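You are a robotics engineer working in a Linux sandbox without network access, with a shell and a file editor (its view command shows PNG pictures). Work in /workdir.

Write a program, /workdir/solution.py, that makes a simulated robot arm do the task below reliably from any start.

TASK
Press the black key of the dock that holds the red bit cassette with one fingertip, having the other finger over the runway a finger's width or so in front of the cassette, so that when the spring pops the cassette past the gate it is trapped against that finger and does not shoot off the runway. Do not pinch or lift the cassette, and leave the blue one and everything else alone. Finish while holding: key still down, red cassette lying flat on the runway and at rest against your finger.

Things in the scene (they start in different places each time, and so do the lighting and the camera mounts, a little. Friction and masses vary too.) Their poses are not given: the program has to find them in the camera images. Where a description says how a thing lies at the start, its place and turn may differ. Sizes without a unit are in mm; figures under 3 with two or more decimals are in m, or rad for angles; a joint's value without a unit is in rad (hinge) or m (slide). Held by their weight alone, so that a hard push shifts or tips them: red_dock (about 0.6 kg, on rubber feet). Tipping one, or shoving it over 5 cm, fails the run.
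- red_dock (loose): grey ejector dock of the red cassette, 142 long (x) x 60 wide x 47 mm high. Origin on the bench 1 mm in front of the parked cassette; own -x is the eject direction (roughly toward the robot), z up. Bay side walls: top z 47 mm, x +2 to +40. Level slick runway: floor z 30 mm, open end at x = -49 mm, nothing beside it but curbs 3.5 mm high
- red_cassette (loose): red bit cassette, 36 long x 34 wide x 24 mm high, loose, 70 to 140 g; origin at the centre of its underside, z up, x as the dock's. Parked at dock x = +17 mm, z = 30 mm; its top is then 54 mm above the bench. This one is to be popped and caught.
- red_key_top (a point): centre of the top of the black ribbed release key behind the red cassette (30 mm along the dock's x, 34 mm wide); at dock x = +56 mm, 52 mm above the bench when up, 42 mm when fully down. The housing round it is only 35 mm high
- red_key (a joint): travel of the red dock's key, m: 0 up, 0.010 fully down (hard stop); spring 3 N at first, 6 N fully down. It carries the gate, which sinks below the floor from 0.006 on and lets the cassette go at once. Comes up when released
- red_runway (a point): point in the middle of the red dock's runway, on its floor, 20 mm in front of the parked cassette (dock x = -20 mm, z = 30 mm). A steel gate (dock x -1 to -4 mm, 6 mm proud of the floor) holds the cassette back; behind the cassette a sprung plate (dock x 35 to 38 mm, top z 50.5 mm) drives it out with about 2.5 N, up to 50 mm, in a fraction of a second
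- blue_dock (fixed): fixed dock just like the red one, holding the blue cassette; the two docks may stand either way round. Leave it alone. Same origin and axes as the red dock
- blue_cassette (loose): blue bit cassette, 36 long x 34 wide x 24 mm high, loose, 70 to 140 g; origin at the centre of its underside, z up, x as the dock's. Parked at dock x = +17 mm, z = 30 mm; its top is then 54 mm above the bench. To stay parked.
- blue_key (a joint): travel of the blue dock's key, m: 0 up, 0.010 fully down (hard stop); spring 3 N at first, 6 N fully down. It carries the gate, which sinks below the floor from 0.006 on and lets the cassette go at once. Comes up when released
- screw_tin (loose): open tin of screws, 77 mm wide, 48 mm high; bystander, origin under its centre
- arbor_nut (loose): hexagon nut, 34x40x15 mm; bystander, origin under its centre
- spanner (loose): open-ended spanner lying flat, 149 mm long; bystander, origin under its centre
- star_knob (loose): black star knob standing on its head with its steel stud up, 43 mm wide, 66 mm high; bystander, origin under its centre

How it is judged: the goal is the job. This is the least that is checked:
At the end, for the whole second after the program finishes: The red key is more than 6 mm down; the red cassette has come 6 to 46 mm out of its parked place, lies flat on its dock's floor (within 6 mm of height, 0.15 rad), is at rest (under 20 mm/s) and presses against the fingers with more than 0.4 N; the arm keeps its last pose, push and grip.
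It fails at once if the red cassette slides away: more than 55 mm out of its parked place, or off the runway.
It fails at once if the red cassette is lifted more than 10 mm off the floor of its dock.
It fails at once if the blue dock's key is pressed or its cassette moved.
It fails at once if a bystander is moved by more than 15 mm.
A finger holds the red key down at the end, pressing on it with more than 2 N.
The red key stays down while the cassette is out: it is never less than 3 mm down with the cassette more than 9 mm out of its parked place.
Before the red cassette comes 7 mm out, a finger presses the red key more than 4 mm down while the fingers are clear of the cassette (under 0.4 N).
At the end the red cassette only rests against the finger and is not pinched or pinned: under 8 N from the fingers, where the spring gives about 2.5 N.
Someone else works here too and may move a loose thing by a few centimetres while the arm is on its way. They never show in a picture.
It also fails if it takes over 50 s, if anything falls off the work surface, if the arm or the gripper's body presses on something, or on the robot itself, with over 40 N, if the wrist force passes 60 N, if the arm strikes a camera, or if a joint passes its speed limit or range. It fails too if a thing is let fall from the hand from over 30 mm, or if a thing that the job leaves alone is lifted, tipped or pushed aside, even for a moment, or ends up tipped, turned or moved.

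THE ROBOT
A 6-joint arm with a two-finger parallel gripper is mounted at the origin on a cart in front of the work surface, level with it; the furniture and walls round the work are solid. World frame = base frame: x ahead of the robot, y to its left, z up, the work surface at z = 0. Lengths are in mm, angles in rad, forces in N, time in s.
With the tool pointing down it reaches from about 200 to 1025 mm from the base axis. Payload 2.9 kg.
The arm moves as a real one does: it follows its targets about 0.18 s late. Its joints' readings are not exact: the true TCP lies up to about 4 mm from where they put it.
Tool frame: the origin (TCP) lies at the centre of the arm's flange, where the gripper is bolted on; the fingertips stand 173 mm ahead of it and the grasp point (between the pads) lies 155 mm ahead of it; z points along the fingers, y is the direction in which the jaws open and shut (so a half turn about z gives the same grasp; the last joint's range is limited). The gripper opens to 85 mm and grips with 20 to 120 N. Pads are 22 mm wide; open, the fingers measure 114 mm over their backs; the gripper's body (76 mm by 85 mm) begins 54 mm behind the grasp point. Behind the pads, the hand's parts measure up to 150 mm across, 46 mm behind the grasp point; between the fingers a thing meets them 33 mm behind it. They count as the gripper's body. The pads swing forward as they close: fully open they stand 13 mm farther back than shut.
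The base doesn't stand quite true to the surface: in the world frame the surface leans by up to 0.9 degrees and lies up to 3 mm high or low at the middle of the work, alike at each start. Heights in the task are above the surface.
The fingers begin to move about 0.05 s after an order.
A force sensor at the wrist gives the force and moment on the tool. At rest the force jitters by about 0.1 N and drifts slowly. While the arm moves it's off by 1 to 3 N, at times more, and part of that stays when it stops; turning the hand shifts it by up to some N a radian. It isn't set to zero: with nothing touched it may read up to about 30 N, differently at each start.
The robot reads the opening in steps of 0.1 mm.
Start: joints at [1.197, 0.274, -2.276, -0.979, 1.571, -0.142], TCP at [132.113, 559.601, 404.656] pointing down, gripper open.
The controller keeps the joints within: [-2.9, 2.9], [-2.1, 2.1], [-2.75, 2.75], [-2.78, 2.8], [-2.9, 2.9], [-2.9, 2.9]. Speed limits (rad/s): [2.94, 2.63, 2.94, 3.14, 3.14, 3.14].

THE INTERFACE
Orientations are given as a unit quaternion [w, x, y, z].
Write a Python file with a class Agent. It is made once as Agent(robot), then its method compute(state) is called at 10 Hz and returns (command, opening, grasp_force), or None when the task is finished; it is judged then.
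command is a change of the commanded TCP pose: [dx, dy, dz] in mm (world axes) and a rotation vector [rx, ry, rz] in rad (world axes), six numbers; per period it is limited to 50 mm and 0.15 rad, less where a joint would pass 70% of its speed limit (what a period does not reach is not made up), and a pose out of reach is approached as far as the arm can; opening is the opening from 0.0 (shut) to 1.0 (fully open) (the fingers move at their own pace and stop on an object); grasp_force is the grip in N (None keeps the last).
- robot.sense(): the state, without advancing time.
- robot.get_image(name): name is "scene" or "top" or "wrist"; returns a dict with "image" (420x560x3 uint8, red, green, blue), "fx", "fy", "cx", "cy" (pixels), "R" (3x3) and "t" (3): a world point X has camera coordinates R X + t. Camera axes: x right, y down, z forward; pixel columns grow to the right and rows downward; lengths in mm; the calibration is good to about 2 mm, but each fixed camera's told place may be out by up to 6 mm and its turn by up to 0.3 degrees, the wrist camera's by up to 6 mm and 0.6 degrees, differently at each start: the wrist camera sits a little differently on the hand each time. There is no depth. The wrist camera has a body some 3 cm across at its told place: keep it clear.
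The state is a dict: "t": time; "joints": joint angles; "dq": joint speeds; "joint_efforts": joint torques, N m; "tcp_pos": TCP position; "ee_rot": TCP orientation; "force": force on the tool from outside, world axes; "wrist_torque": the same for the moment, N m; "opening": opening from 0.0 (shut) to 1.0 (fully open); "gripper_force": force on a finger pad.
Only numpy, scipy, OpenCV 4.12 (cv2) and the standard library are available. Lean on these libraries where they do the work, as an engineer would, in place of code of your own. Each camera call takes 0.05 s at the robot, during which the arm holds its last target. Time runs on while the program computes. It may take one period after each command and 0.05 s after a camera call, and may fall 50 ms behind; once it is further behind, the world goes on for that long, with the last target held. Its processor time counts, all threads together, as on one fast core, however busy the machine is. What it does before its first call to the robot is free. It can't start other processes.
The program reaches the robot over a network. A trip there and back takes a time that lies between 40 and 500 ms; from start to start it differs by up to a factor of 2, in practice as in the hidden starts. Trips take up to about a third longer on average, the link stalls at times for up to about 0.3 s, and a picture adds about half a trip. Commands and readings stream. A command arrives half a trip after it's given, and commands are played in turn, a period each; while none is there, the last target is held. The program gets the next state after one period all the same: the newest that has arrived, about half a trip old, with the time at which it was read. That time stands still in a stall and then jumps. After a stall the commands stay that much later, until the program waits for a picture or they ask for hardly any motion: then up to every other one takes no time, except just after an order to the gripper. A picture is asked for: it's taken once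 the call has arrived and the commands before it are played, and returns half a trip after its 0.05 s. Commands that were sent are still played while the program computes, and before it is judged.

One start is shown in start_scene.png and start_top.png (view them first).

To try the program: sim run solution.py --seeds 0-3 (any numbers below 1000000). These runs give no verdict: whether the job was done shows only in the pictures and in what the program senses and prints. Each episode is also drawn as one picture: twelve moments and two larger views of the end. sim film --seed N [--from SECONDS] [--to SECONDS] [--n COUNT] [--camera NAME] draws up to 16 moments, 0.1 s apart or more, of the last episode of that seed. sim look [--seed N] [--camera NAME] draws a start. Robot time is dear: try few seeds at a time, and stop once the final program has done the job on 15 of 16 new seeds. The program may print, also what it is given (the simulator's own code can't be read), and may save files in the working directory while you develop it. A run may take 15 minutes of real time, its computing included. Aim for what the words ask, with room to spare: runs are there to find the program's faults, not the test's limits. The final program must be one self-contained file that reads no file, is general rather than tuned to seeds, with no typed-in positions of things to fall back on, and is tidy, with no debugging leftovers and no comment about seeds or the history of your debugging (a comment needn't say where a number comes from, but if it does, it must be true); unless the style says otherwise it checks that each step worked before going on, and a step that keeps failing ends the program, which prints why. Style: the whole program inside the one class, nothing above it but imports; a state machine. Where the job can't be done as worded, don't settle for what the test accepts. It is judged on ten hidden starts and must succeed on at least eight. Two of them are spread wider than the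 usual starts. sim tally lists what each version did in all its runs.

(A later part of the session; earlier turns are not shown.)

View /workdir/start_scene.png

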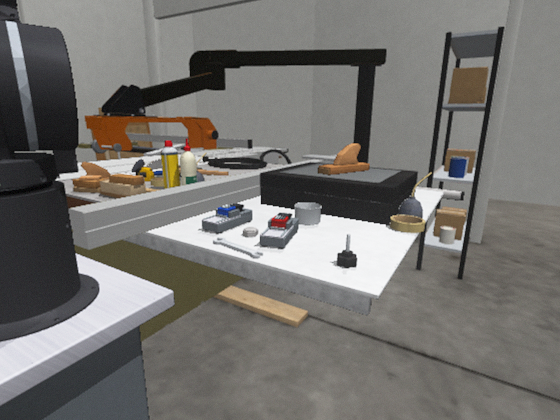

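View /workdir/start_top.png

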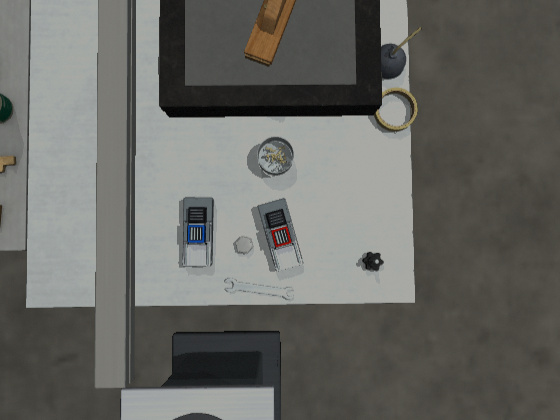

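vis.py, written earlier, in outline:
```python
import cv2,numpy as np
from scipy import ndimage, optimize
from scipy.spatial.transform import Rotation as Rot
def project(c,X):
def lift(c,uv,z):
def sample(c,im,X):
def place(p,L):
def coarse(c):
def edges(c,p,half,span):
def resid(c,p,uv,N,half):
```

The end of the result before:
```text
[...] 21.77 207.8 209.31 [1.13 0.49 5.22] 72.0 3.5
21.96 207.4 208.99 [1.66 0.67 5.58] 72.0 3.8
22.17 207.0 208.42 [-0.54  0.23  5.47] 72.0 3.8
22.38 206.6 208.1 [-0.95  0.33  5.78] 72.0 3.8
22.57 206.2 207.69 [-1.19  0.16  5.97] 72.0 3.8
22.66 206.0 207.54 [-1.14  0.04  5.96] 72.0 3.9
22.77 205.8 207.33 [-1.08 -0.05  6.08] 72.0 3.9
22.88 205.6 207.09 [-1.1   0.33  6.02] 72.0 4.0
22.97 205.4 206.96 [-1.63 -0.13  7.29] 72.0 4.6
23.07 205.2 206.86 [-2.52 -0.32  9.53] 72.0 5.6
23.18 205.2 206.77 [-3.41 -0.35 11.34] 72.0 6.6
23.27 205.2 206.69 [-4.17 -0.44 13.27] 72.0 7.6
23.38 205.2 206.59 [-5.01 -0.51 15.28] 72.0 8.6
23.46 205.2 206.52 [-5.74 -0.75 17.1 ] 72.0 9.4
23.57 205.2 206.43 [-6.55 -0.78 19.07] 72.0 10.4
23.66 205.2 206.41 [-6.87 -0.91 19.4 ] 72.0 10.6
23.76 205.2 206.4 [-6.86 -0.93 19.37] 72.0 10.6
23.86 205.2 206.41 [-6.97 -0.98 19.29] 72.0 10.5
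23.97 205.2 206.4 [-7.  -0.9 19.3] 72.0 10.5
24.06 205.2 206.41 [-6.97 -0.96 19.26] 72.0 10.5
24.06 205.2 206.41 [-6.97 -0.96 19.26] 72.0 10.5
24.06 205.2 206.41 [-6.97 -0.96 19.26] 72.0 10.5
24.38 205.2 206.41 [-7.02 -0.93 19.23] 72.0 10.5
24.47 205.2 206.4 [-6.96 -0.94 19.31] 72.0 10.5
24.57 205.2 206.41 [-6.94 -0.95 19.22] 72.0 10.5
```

```bash
cd /workdir; cat > t3.py <<'E'
import pickle,glob,numpy as np,cv2
from vis import *
np.set_printoptions(precision=2,suppress=True,linewidth=200)
def rot(st): q=st['ee_rot']; return Rot.from_quat([*q[1:],q[0]])
def corner(gray,uv,side):
    u0,v0=np.round(uv).astype(int)-[30,25]
    roi=gray[v0:v0+65,u0:u0+61]
    m=(roi<np.percentile(roi,5)+25).astype(np.uint8)
    n,l,s,_=cv2.connectedComponentsWithStats(m); k=1+s[1:,4].argmax(); top=s[k,1]
    v,u=np.nonzero(l[top+3:top+9]==k)
    return np.array([u0+(u.min()-.5 if side>0 else u.max()+.5),v0+top-.5])
for f in sorted(glob.glob('data/f_*')):
    top,l,tr,yaw=pickle.load(open(f,'rb')); c=l[0]; st=c['st']
    gray=np.maximum(l[0]['image'],l[3]['image']).max(2)
    for X in (11,10,9):
        P=st['tcp_pos']+rot(st).apply([[X,-42.5,160],[X,42.5,160]]); uv=project(c,P)
        obs=np.array([corner(gray,uv[0],-1),corner(gray,uv[1],1)])
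        r=optimize.least_squares(lambda d:(project({**c,'t':c['t']+d},P)-obs).ravel(),np.zeros(3))
        out=[]
        for k in l[1:]:
            g=fine(k,coarse(k)[0][1] if k['tag']!='end' else out[-1]-[17,0,0,0],np.array([14,13.]))[0] if k['tag']!='end' else None
            if g is None: continue
            out.append(fine({**k,'t':k['t']+r.x},g,np.array([14,13.]))[0])
        D=Rot.from_euler('z',-yaw)
        t0=l[4]['st']['t']; s=[s for s,p in tr if s['t']>t0 and s['gripper_force']>.5][0]
        tip=s['tcp_pos']+rot(s).apply([0,-36,164.5])
        print(X,obs.ravel(),r.x,r.fun,'err',D.apply((out[2]-out[0])[:3]/2),'tip-cass',D.apply(tip-out[3][:3]))
E
python3 t3.py
mkdir -p looks; for s in $(seq 100 123); do for c in top wrist; do p=$(sim look --seed $s --camera $c | cut -d' ' -f2); mv $p looks/${c}_$s.png; done; done; sim tally
```

```text
11 [189.5 265.5 365.5 266.5] [1.02 6.34 3.69] [-0.    0.45  0.   -0.45] err [-0.16  6.7  -1.82] tip-cass [35.84 -7.5  -0.07]
10 [189.5 265.5 365.5 266.5] [1.03 5.38 3.43] [-0.    0.45  0.   -0.45] err [-0.1  -0.56 -0.19] tip-cass [36.    0.7  -1.42]
9 [188.5 265.5 365.5 266.5] [0.8  4.27 2.36] [-0.    0.45  0.   -0.45] err [-0.31  0.76 -0.14] tip-cass [36.17 -0.67 -0.65]
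11 [189.5 266.5 368.5 265.5] [1.76 5.91 1.33] [ 0.   -0.55 -0.    0.55] err [ 0.25  5.21 -1.26] tip-cass [36.22 -6.77 -1.53]
10 [189.5 266.5 368.5 265.5] [1.77 4.94 1.07] [ 0.   -0.55 -0.    0.55] err [ 0.35 -0.85 -0.06] tip-cass [36.34  0.99 -2.2 ]
9 [189.5 266.5 368.5 265.5] [1.77 3.98 0.8 ] [ 0.   -0.55 -0.    0.55] err [ 0.37  0.16 -0.05] tip-cass [36.34  0.01 -2.23]
11 [177.5 263.5 356.5 263.5] [-3.93  4.71  1.32] [ 0.   -0.05 -0.    0.05] err [ 0.21 -1.64 -0.58] tip-cass [33.78 17.92 -2.01]
10 [177.5 263.5 356.5 263.5] [-3.93  3.75  1.05] [ 0.   -0.05 -0.    0.05] err [ 0.22 -0.66 -0.63] tip-cass [33.78 16.92 -1.99]
9 [177.5 263.5 356.5 263.5] [-3.93  2.79  0.79] [ 0.   -0.05 -0.    0.05] err [ 0.23  0.34 -0.63] tip-cass [33.78 15.92 -1.99]
version 1, probe.py: 3 runs, on seeds 0-2; peak wrist force 0 N, highest fall 0 mm, largest shift of a thing to be left alone 0 mm
version 2, explore.py: 3 runs, on seeds 0-2; peak wrist force 1 N, highest fall 0 mm, largest shift of a thing to be left alone 0 mm
version 3, explore2.py: 3 runs, on seeds 0-2; peak wrist force 21 N, highest fall 0 mm, largest shift of a thing to be left alone 0 mm
The program as it stands hasn't run.
```

```bash
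cd /workdir; cat > solution.py <<'E'
from collections import deque

import cv2
import numpy as np
from scipy import ndimage, optimize
from scipy.spatial.transform import Rotation


class Agent:
    """Presses the red dock's key with one finger and catches the cassette on the other.

    locate -> survey -> align -> touch -> confirm -> press -> seat -> verify

    Each state is a method that checks the previous step, queues a motion and names the
    next state. A cassette pose is [x, y, z, yaw] of the middle of the cassette's top face,
    with the dock's axes: +x toward the key, -x down the runway. Units: mm, rad, N, s.
    """

    # Cassette and dock, relative to the middle of the parked cassette's top.
    TOP_HEIGHT = 54.0
    HALF_LENGTH = 18.0
    HALF_WINDOW = np.array([14.0, 13.0, 0.0])  # dark window inside the red frame
    KEY_TOP = np.array([39.0, 0.0, -2.0])
    KEY_TRAVEL = 10.0

    # Hand, in the tool frame. The finger on the -y side presses the key.
    FULL_OPENING = 85.0
    OPENING = 72.0
    KEY_TIP = np.array([0.0, -OPENING / 2, 164.5])  # inner edge of the fingertip
    OPEN_PAD_CORNERS = np.array([[9.3, -42.5, 160.0], [9.3, 42.5, 160.0]])
    GRIP = 60.0

    # Tool y points down the runway. The tilt lowers the catching fingertip by 5 mm, so that
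    # the cassette meets it at about half its height.
    LEVEL = Rotation.from_matrix([[0, -1, 0], [-1, 0, 0], [0, 0, -1]])
    TILTED = Rotation.from_euler("y", -0.07) * LEVEL
    PRESS_POINT = KEY_TOP - [3.0, 0.0, 0.0]  # puts the tip's thickness on the key's middle
    GAP = OPENING - PRESS_POINT[0] - HALF_LENGTH  # from the cassette to the catching finger
    SURVEY_POINT = np.array([0.0, 35.0, 235.0])  # TCP place with a clear view of the dock
    READY_HEIGHT = 14.0  # fingertip above the key; both tips still clear the cassette

    # Motion per period, and forces.
    PERIOD = 0.1
    FAST_STEP, NEAR_STEP, TURN_STEP = 40.0, 12.0, 0.12
    TOUCH_STEP, PRESS_STEP, SEAT_STEP = 0.3, 0.8, 0.05
    PAD_TOUCH, WRIST_TOUCH = 0.7, 5.0
    SEAT_RISE, FORCE_LIMIT = 2.0, 22.0
    MAX_FAILURES = 4
    TIME_LIMIT = 47.0

    def __init__(self, robot):
        self.robot = robot
        self.state = self.locate
        self.now = None  # newest readings
        self.opening = 1.0
        self.path = deque()  # commands still to be sent
        self.goal = None  # TCP position to come to rest at before the next state runs
        self.waited = 0
        self.rested = 0
        self.failures = 0
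        self.cassette = None  # pose of the parked cassette
        self.start_view = None
        self.mount_error = None  # correction to the wrist camera's t
        self.zero_force = None  # wrist reading with nothing touched
        self.key_up_z = None  # TCP height at which the finger meets the key
        self.seat_force = None
        self.feed_left = 0.0

    def compute(self, state):
        self.now = state
        if self.state and state["t"] > self.TIME_LIMIT:
            self.finish(f"failed: out of time in state {self.state.__name__}")
        if self.state and not self.path and self.at_rest():
            self.state()
        if not self.state:
            return None
        command = self.path.popleft() if self.path else np.zeros(6)
        return command, self.opening, self.GRIP

    # ---------------------------------------------------------------- states

    def locate(self):
        """Find the red dock from above and swing the hand over it."""
        self.cassette = self.detect(self.robot.get_image("top"))
        if self.cassette is None:
            return self.retry("no red cassette in the top picture", self.locate)
        self.start_view = self.robot.get_image("wrist")
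        self.swing_to(self.place(self.cassette, self.SURVEY_POINT), self.cassette[3])
        self.state = self.survey

    def survey(self):
        """Measure the dock with the wrist camera and bring the fingers just above it."""
        view = self.look()
        if self.mount_error is None:
            self.mount_error = self.calibrate(view)
            if self.mount_error is None:
                self.start_view = view
                self.move([(self.now["tcp_pos"] + [20, 20, 20], self.tool())], self.NEAR_STEP)
                return self.retry("cannot make out the fingertips", self.survey)
        pose = self.detect(view)
        if pose is not None:
            pose = self.measure(view, pose)
        if pose is None:
            self.move([(self.now["tcp_pos"] + [0, 0, 50], self.tool())], self.NEAR_STEP)
            return self.retry("no red cassette in the wrist picture", self.survey)
        self.cassette = pose
        self.opening = self.OPENING / self.FULL_OPENING
        ready, turn = self.hand_pose(self.READY_HEIGHT)
        self.move([(ready + [0, 0, 35], turn), (ready, turn)], self.NEAR_STEP)
        self.state = self.align

    def align(self):
        """Check from close by that the fingers stand over the key and the runway."""
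        pose = self.measure(self.look(), self.cassette)
        if pose is None:
            return self.back_off("the dock is no longer under the hand")
        self.cassette = pose
        if abs(self.now["opening"] * self.FULL_OPENING - self.OPENING) > 1.5:
            return self.back_off("the fingers did not reach their opening")
        ready, turn = self.hand_pose(self.READY_HEIGHT)
        if self.misaligned(pose, 1.5, 0.03):
            self.move([(ready, turn)], self.NEAR_STEP)
            return self.retry("the fingers are not lined up with the dock", self.align)
        self.zero_force = self.now["force"]
        self.key_up_z = self.now["tcp_pos"][2]
        clearance = self.key_up_z - self.hand_pose(0.0)[0][2]
        self.feed_left = clearance + 5.0
        self.state = self.touch

    def touch(self):
        """Lower the hand slowly until a finger feels something."""
        if self.now["gripper_force"] > self.PAD_TOUCH or self.push() > self.WRIST_TOUCH:
            self.pause(None)
            self.state = self.confirm
            return
        self.key_up_z = self.now["tcp_pos"][2]
        if not self.feed(self.TOUCH_STEP):
            self.back_off("felt no key under the finger")

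    def confirm(self):
        """Last check while the gate is still shut: the finger is on the key, and only there."""
        pose = self.measure(self.look(), self.cassette)
        if pose is None or self.misaligned(pose, 3.0, 0.06):
            return self.back_off("the dock moved under the hand")
        self.cassette = pose
        if abs(self.key_up_z - self.hand_pose(0.0)[0][2]) > 4.0 or self.push() > 10.0:
            return self.back_off("touched something other than the key")
        self.feed_left = self.KEY_TRAVEL - 0.7 - self.key_depth()
        self.state = self.press

    def press(self):
        """Push the key through the release point to just short of its stop."""
        if self.push() > self.FORCE_LIMIT or not self.feed(self.PRESS_STEP):
            self.pause(None)
            self.feed_left = 4.0
            self.seat_force = None
            self.state = self.seat

    def seat(self):
        """Creep on until the force rises: the key is then lightly against its stop."""
        if self.seat_force is None:
            self.seat_force = min(self.push() + self.SEAT_RISE, 10.0)
        if self.push() > self.seat_force or not self.feed(self.SEAT_STEP):
            self.pause(None)
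            self.state = self.verify

    def verify(self):
        """See that the key is down and the cassette lies flat against the catching finger."""
        view = self.look()
        expected = np.append(self.place(self.cassette, [-self.GAP, 0, 0]), self.cassette[3])
        pose = self.measure(view, expected)
        if pose is None:
            if self.measure(view, self.cassette) is not None:
                return self.back_off("the cassette did not come out")
            self.pause(None)
            return self.retry("the cassette is not at the catching finger", self.verify)
        shift = self.heading(self.cassette).inv().apply(pose[:3] - self.cassette[:3])
        catch_tip = self.now["tcp_pos"] + self.tool().apply(self.KEY_TIP * [1, -1, 1])
        gap = self.heading(pose).inv().apply(pose[:3] - catch_tip)[0] - self.HALF_LENGTH
        report = (f"key {self.key_depth():.1f} mm down under {self.push():.1f} N, cassette "
                  f"{-shift[0]:.1f} mm out, {shift[2]:.1f} mm up, {gap:.1f} mm from the finger")
        if self.key_depth() < 7.5 or self.push() < 3.0 or abs(shift[2]) > 3.0 or gap > 2.0:
            self.pause(None)
            return self.retry(report, self.verify)
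        self.finish(f"done: {report}")

    def retry(self, reason, state):
        self.failures += 1
        if self.failures > self.MAX_FAILURES:
            return self.finish(f"failed: {reason}")
        print(f"retrying: {reason}")
        self.state = state

    def back_off(self, reason):
        """Rise straight out of the dock and start again from the survey."""
        self.move([(self.now["tcp_pos"] + [0, 0, 45], self.tool()),
                   (self.place(self.cassette, self.SURVEY_POINT),
                    self.heading(self.cassette) * self.LEVEL)], self.NEAR_STEP)
        self.retry(reason, self.survey)

    def finish(self, message):
        print(message)
        self.state = None

    # ---------------------------------------------------------------- geometry and motion

    @staticmethod
    def heading(pose):
        return Rotation.from_euler("z", pose[3])

    def place(self, pose, points):
        """World places of points given relative to a cassette pose."""
        return np.asarray(points) @ self.heading(pose).as_matrix().T + pose[:3]

    def tool(self):
        return Rotation.from_quat(np.roll(self.now["ee_rot"], -1))

    def hand_pose(self, height):
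        """TCP position and orientation with the pressing fingertip this far above the key."""
        turn = self.heading(self.cassette) * self.TILTED
        tip = self.place(self.cassette, self.PRESS_POINT + [0, 0, height])
        return tip - turn.apply(self.KEY_TIP), turn

    def misaligned(self, pose, distance, angle):
        tip = self.now["tcp_pos"] + self.tool().apply(self.KEY_TIP)
        offset = (tip - self.place(pose, self.PRESS_POINT))[:2]
        twist = self.heading(pose) * self.TILTED * self.tool().inv()
        return np.linalg.norm(offset) > distance or twist.magnitude() > angle

    def push(self):
        return self.now["force"][2] - self.zero_force[2]

    def key_depth(self):
        return self.key_up_z - self.now["tcp_pos"][2]

    @staticmethod
    def ease(steps):
        """Progress from 0 to 1 with a smooth start and stop, at most 1 / steps a period."""
        count = max(4, int(np.ceil(steps * np.pi / 2)))
        return (1 - np.cos(np.linspace(0, np.pi, count + 1))) / 2

    def move(self, waypoints, step):
        """Queue straight moves through (position, orientation) pairs."""
        position, turn = self.now["tcp_pos"], self.tool()
        for next_position, next_turn in waypoints:
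            shift, twist = next_position - position, (next_turn * turn.inv()).as_rotvec()
            progress = self.ease(max(np.linalg.norm(shift) / step,
                                     np.linalg.norm(twist) / self.TURN_STEP))
            self.path.extend(np.outer(np.diff(progress), np.append(shift, twist)))
            position, turn = next_position, next_turn
        self.pause(position)

    def swing_to(self, target, yaw):
        """Queue an arc round the base at the present height, then a descent to the target."""
        start = self.now["tcp_pos"]
        radius = np.hypot([start[0], target[0]], [start[1], target[1]])
        bearing = np.arctan2([start[1], target[1]], [start[0], target[0]])
        sweep = bearing[1] - bearing[0]
        twist = (Rotation.from_euler("z", yaw) * self.LEVEL * self.tool().inv()).as_rotvec()[2]
        last_joint = self.now["joints"][5]
        twist = min(twist + 2 * np.pi * np.arange(-1, 2),
                    key=lambda angle: abs(last_joint + sweep - angle))
        length = np.hypot(sweep * radius.max(), radius[1] - radius[0])
        progress = self.ease(max(length / self.FAST_STEP, abs(twist) / self.TURN_STEP))
        r, b = np.interp(progress, [0, 1], radius), np.interp(progress, [0, 1], bearing)
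        arc = np.outer(progress, [0, 0, 0, 0, 0, twist])
        arc[:, 0], arc[:, 1] = r * np.cos(b), r * np.sin(b)
        self.path.extend(np.diff(arc, axis=0))
        drop = target[2] - start[2]
        progress = self.ease(2 * abs(drop) / self.FAST_STEP)
        self.path.extend(np.outer(np.diff(progress), [0, 0, drop, 0, 0, 0]))
        self.pause(target)

    def feed(self, step):
        """Queue one step downward; False once the allowed distance is used up."""
        step = min(step, self.feed_left)
        if step <= 0:
            return False
        self.feed_left -= step
        self.path.append(np.array([0, 0, -step, 0, 0, 0]))
        return True

    def pause(self, goal):
        """Hold the next state back until the arm rests, at the goal if one is given."""
        self.goal, self.waited, self.rested = goal, 1, 0

    def at_rest(self):
        if not self.waited:
            return True
        self.waited += 1
        still = np.abs(self.now["dq"]).max() < 0.01
        self.rested = self.rested + 1 if still else 0
        if self.goal is None:
            arrived = self.waited * self.PERIOD > 1.0
        else:
            arrived = np.linalg.norm(self.now["tcp_pos"] - self.goal) < 2.0
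        if (arrived and self.rested >= 3) or self.waited * self.PERIOD > 2.5:
            self.waited = 0
        return not self.waited

    # ---------------------------------------------------------------- vision

    def look(self):
        """Take a wrist picture and refresh the readings to go with it."""
        view = self.robot.get_image("wrist")
        self.now = self.robot.sense()
        return view

    @staticmethod
    def project(view, points):
        local = points @ view["R"].T + view["t"]
        return local[..., :2] / local[..., 2:] * [view["fx"], view["fy"]] + [view["cx"], view["cy"]]

    @staticmethod
    def onto_plane(view, pixels, height):
        eye = -view["R"].T @ view["t"]
        slopes = (pixels - [view["cx"], view["cy"]]) / [view["fx"], view["fy"]]
        rays = np.column_stack([slopes, np.ones(len(slopes))]) @ view["R"]
        return eye + rays * (height - eye[2]) / rays[:, 2:]

    def sample(self, view, channel, points):
        u, v = np.moveaxis(self.project(view, points), -1, 0)
        return ndimage.map_coordinates(channel, [v, u], output=float, order=1, mode="nearest")

    def corrected(self, view):
        return view if self.mount_error is None else {**view, "t": view["t"] + self.mount_error}

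    def calibrate(self, view):
        """Shift of the wrist camera that puts the open pads where they are seen, or None."""
        # The pads stay dark in both pictures while what is behind them changes.
        gray = np.maximum(view["image"], self.start_view["image"]).max(axis=2)
        corners = self.now["tcp_pos"] + self.tool().apply(self.OPEN_PAD_CORNERS)
        seen = []
        for pixel, inward in zip(self.project(view, corners), (1, -1)):
            left, top = np.round(pixel).astype(int) - 30
            patch = gray[top:top + 70, left:left + 61]
            dark = (patch < np.percentile(patch, 5) + 25).astype(np.uint8)
            _, labels, stats, _ = cv2.connectedComponentsWithStats(dark)
            pad = 1 + stats[1:, cv2.CC_STAT_AREA].argmax()
            tip_row = stats[pad, cv2.CC_STAT_TOP]
            columns = np.nonzero(labels[tip_row:tip_row + 9] == pad)[1]
            seen.append([left + inward * ((inward * columns).max() + 0.5), top + tip_row - 0.5])
        fit = optimize.least_squares(
            lambda shift: (self.project({**view, "t": view["t"] + shift}, corners) - seen).ravel(),
            np.zeros(3))
        return fit.x if np.abs(fit.fun).max() < 2.5 and np.linalg.norm(fit.x) < 12.0 else None

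    def detect(self, view):
        """Rough pose of a red frame with a dark key behind it and a pale runway ahead, or None."""
        view = self.corrected(view)
        red, green, blue = np.moveaxis(view["image"].astype(np.float32), -1, 0)
        other = np.maximum(green, blue)
        mask = (red > 1.5 * other) & (red > other + 20) & (green - blue < 0.25 * (red - blue))
        blobs = cv2.morphologyEx(mask.astype(np.uint8), cv2.MORPH_CLOSE, np.ones((5, 5)))
        gray = (red + green + blue) / 3
        patch = np.mgrid[-11:11:12j, -13:13:9j, 0:1].reshape(3, -1).T
        best, best_contrast = None, 1.4
        for outline in cv2.findContours(blobs, cv2.RETR_EXTERNAL, cv2.CHAIN_APPROX_SIMPLE)[0]:
            points = self.onto_plane(view, outline[:, 0], self.TOP_HEIGHT)
            centre, size, angle = cv2.minAreaRect(points[:, :2].astype(np.float32))
            if min(size) < 27 or max(size) > 55:
                continue
            for yaw in np.radians(angle + 90 * np.arange(4)):
                pose = np.array([*centre, self.TOP_HEIGHT, yaw])
                window, key, runway = (
                    self.sample(view, channel, self.place(pose, points)) for channel, points in
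                    ((mask, patch / 2), (gray, patch + self.KEY_TOP), (gray, patch + [-42, 0, -24])))
                contrast = (np.median(runway) + 10) / (np.median(key) + 10)
                ejects_toward_robot = np.cos(yaw - np.arctan2(centre[1], centre[0])) > -0.2
                if window.mean() < 0.3 and ejects_toward_robot and contrast > best_contrast:
                    best, best_contrast = pose, contrast
        return best

    def measure(self, view, pose):
        """Fit the four edges of the cassette's window, starting near pose; None if they miss."""
        view = self.corrected(view)
        image = view["image"].astype(np.float32)
        redness = image[..., 0] - image[..., 1:].mean(axis=2)
        normals = np.repeat([[1.0, 0, 0], [0, 1, 0], [-1, 0, 0], [0, -1, 0]], 15, axis=0)
        along = np.tile(np.linspace(-10, 10, 15), 4)[:, None]
        rim = normals * self.HALF_WINDOW + np.cross([0, 0, 1], normals) * along

        def misfit(guess, pixels):
            offsets = self.onto_plane(view, pixels, guess[2]) - self.place(guess, rim)
            return (offsets * self.heading(guess).apply(normals)).sum(axis=1)

        for reach in (6.0, 3.0, 1.5):
            offsets = np.arange(-reach, reach, 0.1)
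            lines = self.place(pose, rim[:, None] + normals[:, None] * offsets[:, None])
            slopes = ndimage.gaussian_filter1d(self.sample(view, redness, lines), 4, order=1,
                                               mode="nearest") / 0.1
            edges = self.project(view, lines[np.arange(len(lines)), slopes.argmax(axis=1)])
            fit = optimize.least_squares(misfit, pose, args=(edges,), loss="soft_l1", f_scale=0.2,
                                         x_scale=[1, 1, 1, 0.05], max_nfev=25)
            pose = fit.x
        good = (np.abs(fit.fun) < 0.6) & (slopes.max(axis=1) > 10)
        sides_found = good.reshape(4, -1).mean(axis=1).min() > 0.6
        return pose if sides_found and abs(pose[2] - self.TOP_HEIGHT) < 15 else None
E
cat > t4.py <<'E'
import pickle,glob,numpy as np,cv2,time
from solution import Agent
from scipy import optimize
np.set_printoptions(precision=2,suppress=True,linewidth=200)
d=pickle.load(open(sorted(glob.glob('data/p_*'))[1],'rb'))
a=Agent(None); a.now=d['st']; tiles=[]
for s in range(100,124):
    t={**d['top'],'image':cv2.imread(f'looks/top_{s}.png')[...,::-1]}; w={**d['wrist'],'image':cv2.imread(f'looks/wrist_{s}.png')[...,::-1]}
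    a.start_view=w; p=a.detect(t); print(s,p,None if p is None else np.hypot(*p[:2]).round(),a.calibrate(w))
    im=t['image'][...,::-1].copy()
    if p is not None:
        uv=a.project(t,a.place(p,[[-18,-17,0],[54,-17,0],[70,0,0],[54,17,0],[-18,17,0]])); cv2.polylines(im,[uv.round().astype(np.int32)],True,(0,255,0))
    tiles.append(im[90:310,120:440])
cv2.imwrite('m.png',np.vstack([np.hstack(tiles[i:i+6]) for i in range(0,24,6)]))
Q=[]
for f in sorted(glob.glob('data/f_*')):
    top,l,tr,yaw=pickle.load(open(f,'rb')); a=Agent(None); a.start_view=l[0]; a.now=l[3]['st']; a.mount_error=a.calibrate(l[3])
    for k in l[1:5]:
        t0=time.process_time(); p=a.measure(k,a.detect(k)); print(k['tag'],p,round(time.process_time()-t0,3))
    print(a.measure(l[5],p),a.measure(l[5],np.append(a.place(p,[-18,0,0]),p[3])))
    Q+=[(np.hypot(*s['tcp_pos'][:2]),s['tcp_pos'][2],s['joints'][2]) for s,_ in tr if s['t']<l[3]['st']['t']]
    print('dq',np.percentile([np.abs(s['dq']).max() for s,_ in tr[-8:]],[50,100])*1000)
Q=np.array(Q); m=lambda p,r,z:p[0]*(r*r+(z-p[1])**2)/1e6+p[2]
r=optimize.least_squares(lambda p:m(p,Q[:,0],Q[:,1])-np.cos(Q[:,2]),[1,100,-1]); print(r.x,abs(r.fun).max())
for z in (206,289,400): print(z,[(R,np.arccos(max(-1,m(r.x,R,z))).round(2)) for R in (350,380,400,430,460)])
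E
python3 t4.py
```

View /workdir/m.png

```text
100 [582.3  -30.07  54.     6.01] 583.0 [-0.65  4.55  2.46]
101 [ 524.11 -136.11   54.      0.  ] 541.0 [0.34 3.55 0.88]
102 [ 561.79 -114.21   54.      6.2 ] 573.0 [-0.75 -3.45  5.73]
103 [ 509.26 -214.44   54.      0.2 ] 553.0 [2.71 2.87 2.46]
104 [612.18 -85.88  54.     6.07] 618.0 [-1.56  3.55  0.88]
105 [495.26 -19.34  54.     0.01] 496.0 [ 5.09 -0.25  0.88]
106 [ 510.59 -215.4    54.      6.22] 554.0 [0.59 0.58 0.11]
107 [533.08 -68.91  54.     0.17] 538.0 [ 1.24 -0.01  4.08]
108 [528.09  37.99  54.     6.17] 529.0 [-0.75  3.67  5.73]
109 [ 496.93 -348.34   54.      6.18] 607.0 [ 5.56 -0.72  0.88]
110 [ 454.17 -207.4    54.      0.  ] 499.0 [0.12 4.83 0.11]
111 [467.18 -32.11  54.     0.13] 468.0 [1.04 2.5  1.67]
112 [503.74  -5.87  54.     6.01] 504.0 [ 3.43 -0.13  0.1 ]
113 [536.85  49.48  54.     0.07] 539.0 [ 0.59 -4.61  0.11]
114 [ 444.29 -252.17   54.      0.11] 511.0 [0.01 1.33 4.9 ]
115 [ 458.85 -361.7    54.      0.2 ] 584.0 [-0.3  -3.74  7.42]
116 [497.11  15.7   54.     0.25] 497.0 [-3.26 -4.66  1.67]
117 [531.3  -68.6   54.     6.18] 536.0 [ 0.24 -3.2   5.73]
118 [ 434.98 -238.04   54.      6.09] 496.0 [-1.88 -0.85  3.26]
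119 [467.82   9.85  54.     6.09] 468.0 [1.29 6.88 0.88]
120 [598.32 -60.63  54.     0.09] 601.0 [-2.85 -0.85  3.27]
121 [493.08  23.31  54.     0.01] 494.0 [ 3.43 -2.46 -1.42]
122 [543.79  82.97  54.     6.14] 550.0 [0.99 1.09 4.9 ]
123 [ 611.52 -317.19   54.      6.08] 689.0 [-0.82  2.24  0.11]
180 [607.1    8.26  56.66   6.04] 0.015
90 [607.01   8.15  56.87   6.05] 0.013
0 [606.94   8.56  56.21   6.05] 0.014
ready [607.06   8.39  56.71   6.04] 0.013
None [590.    12.42  57.03   6.05]
dq [1.83 3.25]
180 [512.02  -4.98  57.91   6.01] 0.014
90 [512.68  -4.87  58.01   6.01] 0.013
0 [512.74  -5.4   57.85   6.01] 0.013
ready [512.07  -5.38  57.78   6.01] 0.013
None [494.99  -0.61  57.77   6.01]
dq [1.97 2.74]
180 [ 469.63 -241.89   58.89    0.29] 0.014
90 [ 469.86 -241.7    58.98    0.29] 0.013
0 [ 470.02 -241.7    57.68    0.28] 0.012
ready [ 469.67 -242.1    58.01    0.29] 0.013
None [ 450.71 -247.79   58.      0.28]
dq [1.98 2.8 ]
[  1.69 223.34  -1.26] 0.004546305997681022
206 [(350, np.float64(3.14)), (380, np.float64(3.14)), (400, np.float64(3.02)), (430, np.float64(2.83)), (460, np.float64(2.7))]
289 [(350, np.float64(3.14)), (380, np.float64(3.14)), (400, np.float64(2.98)), (430, np.float64(2.81)), (460, np.float64(2.69))]
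400 [(350, np.float64(3.14)), (380, np.float64(2.89)), (400, np.float64(2.8)), (430, np.float64(2.69)), (460, np.float64(2.59))]
```

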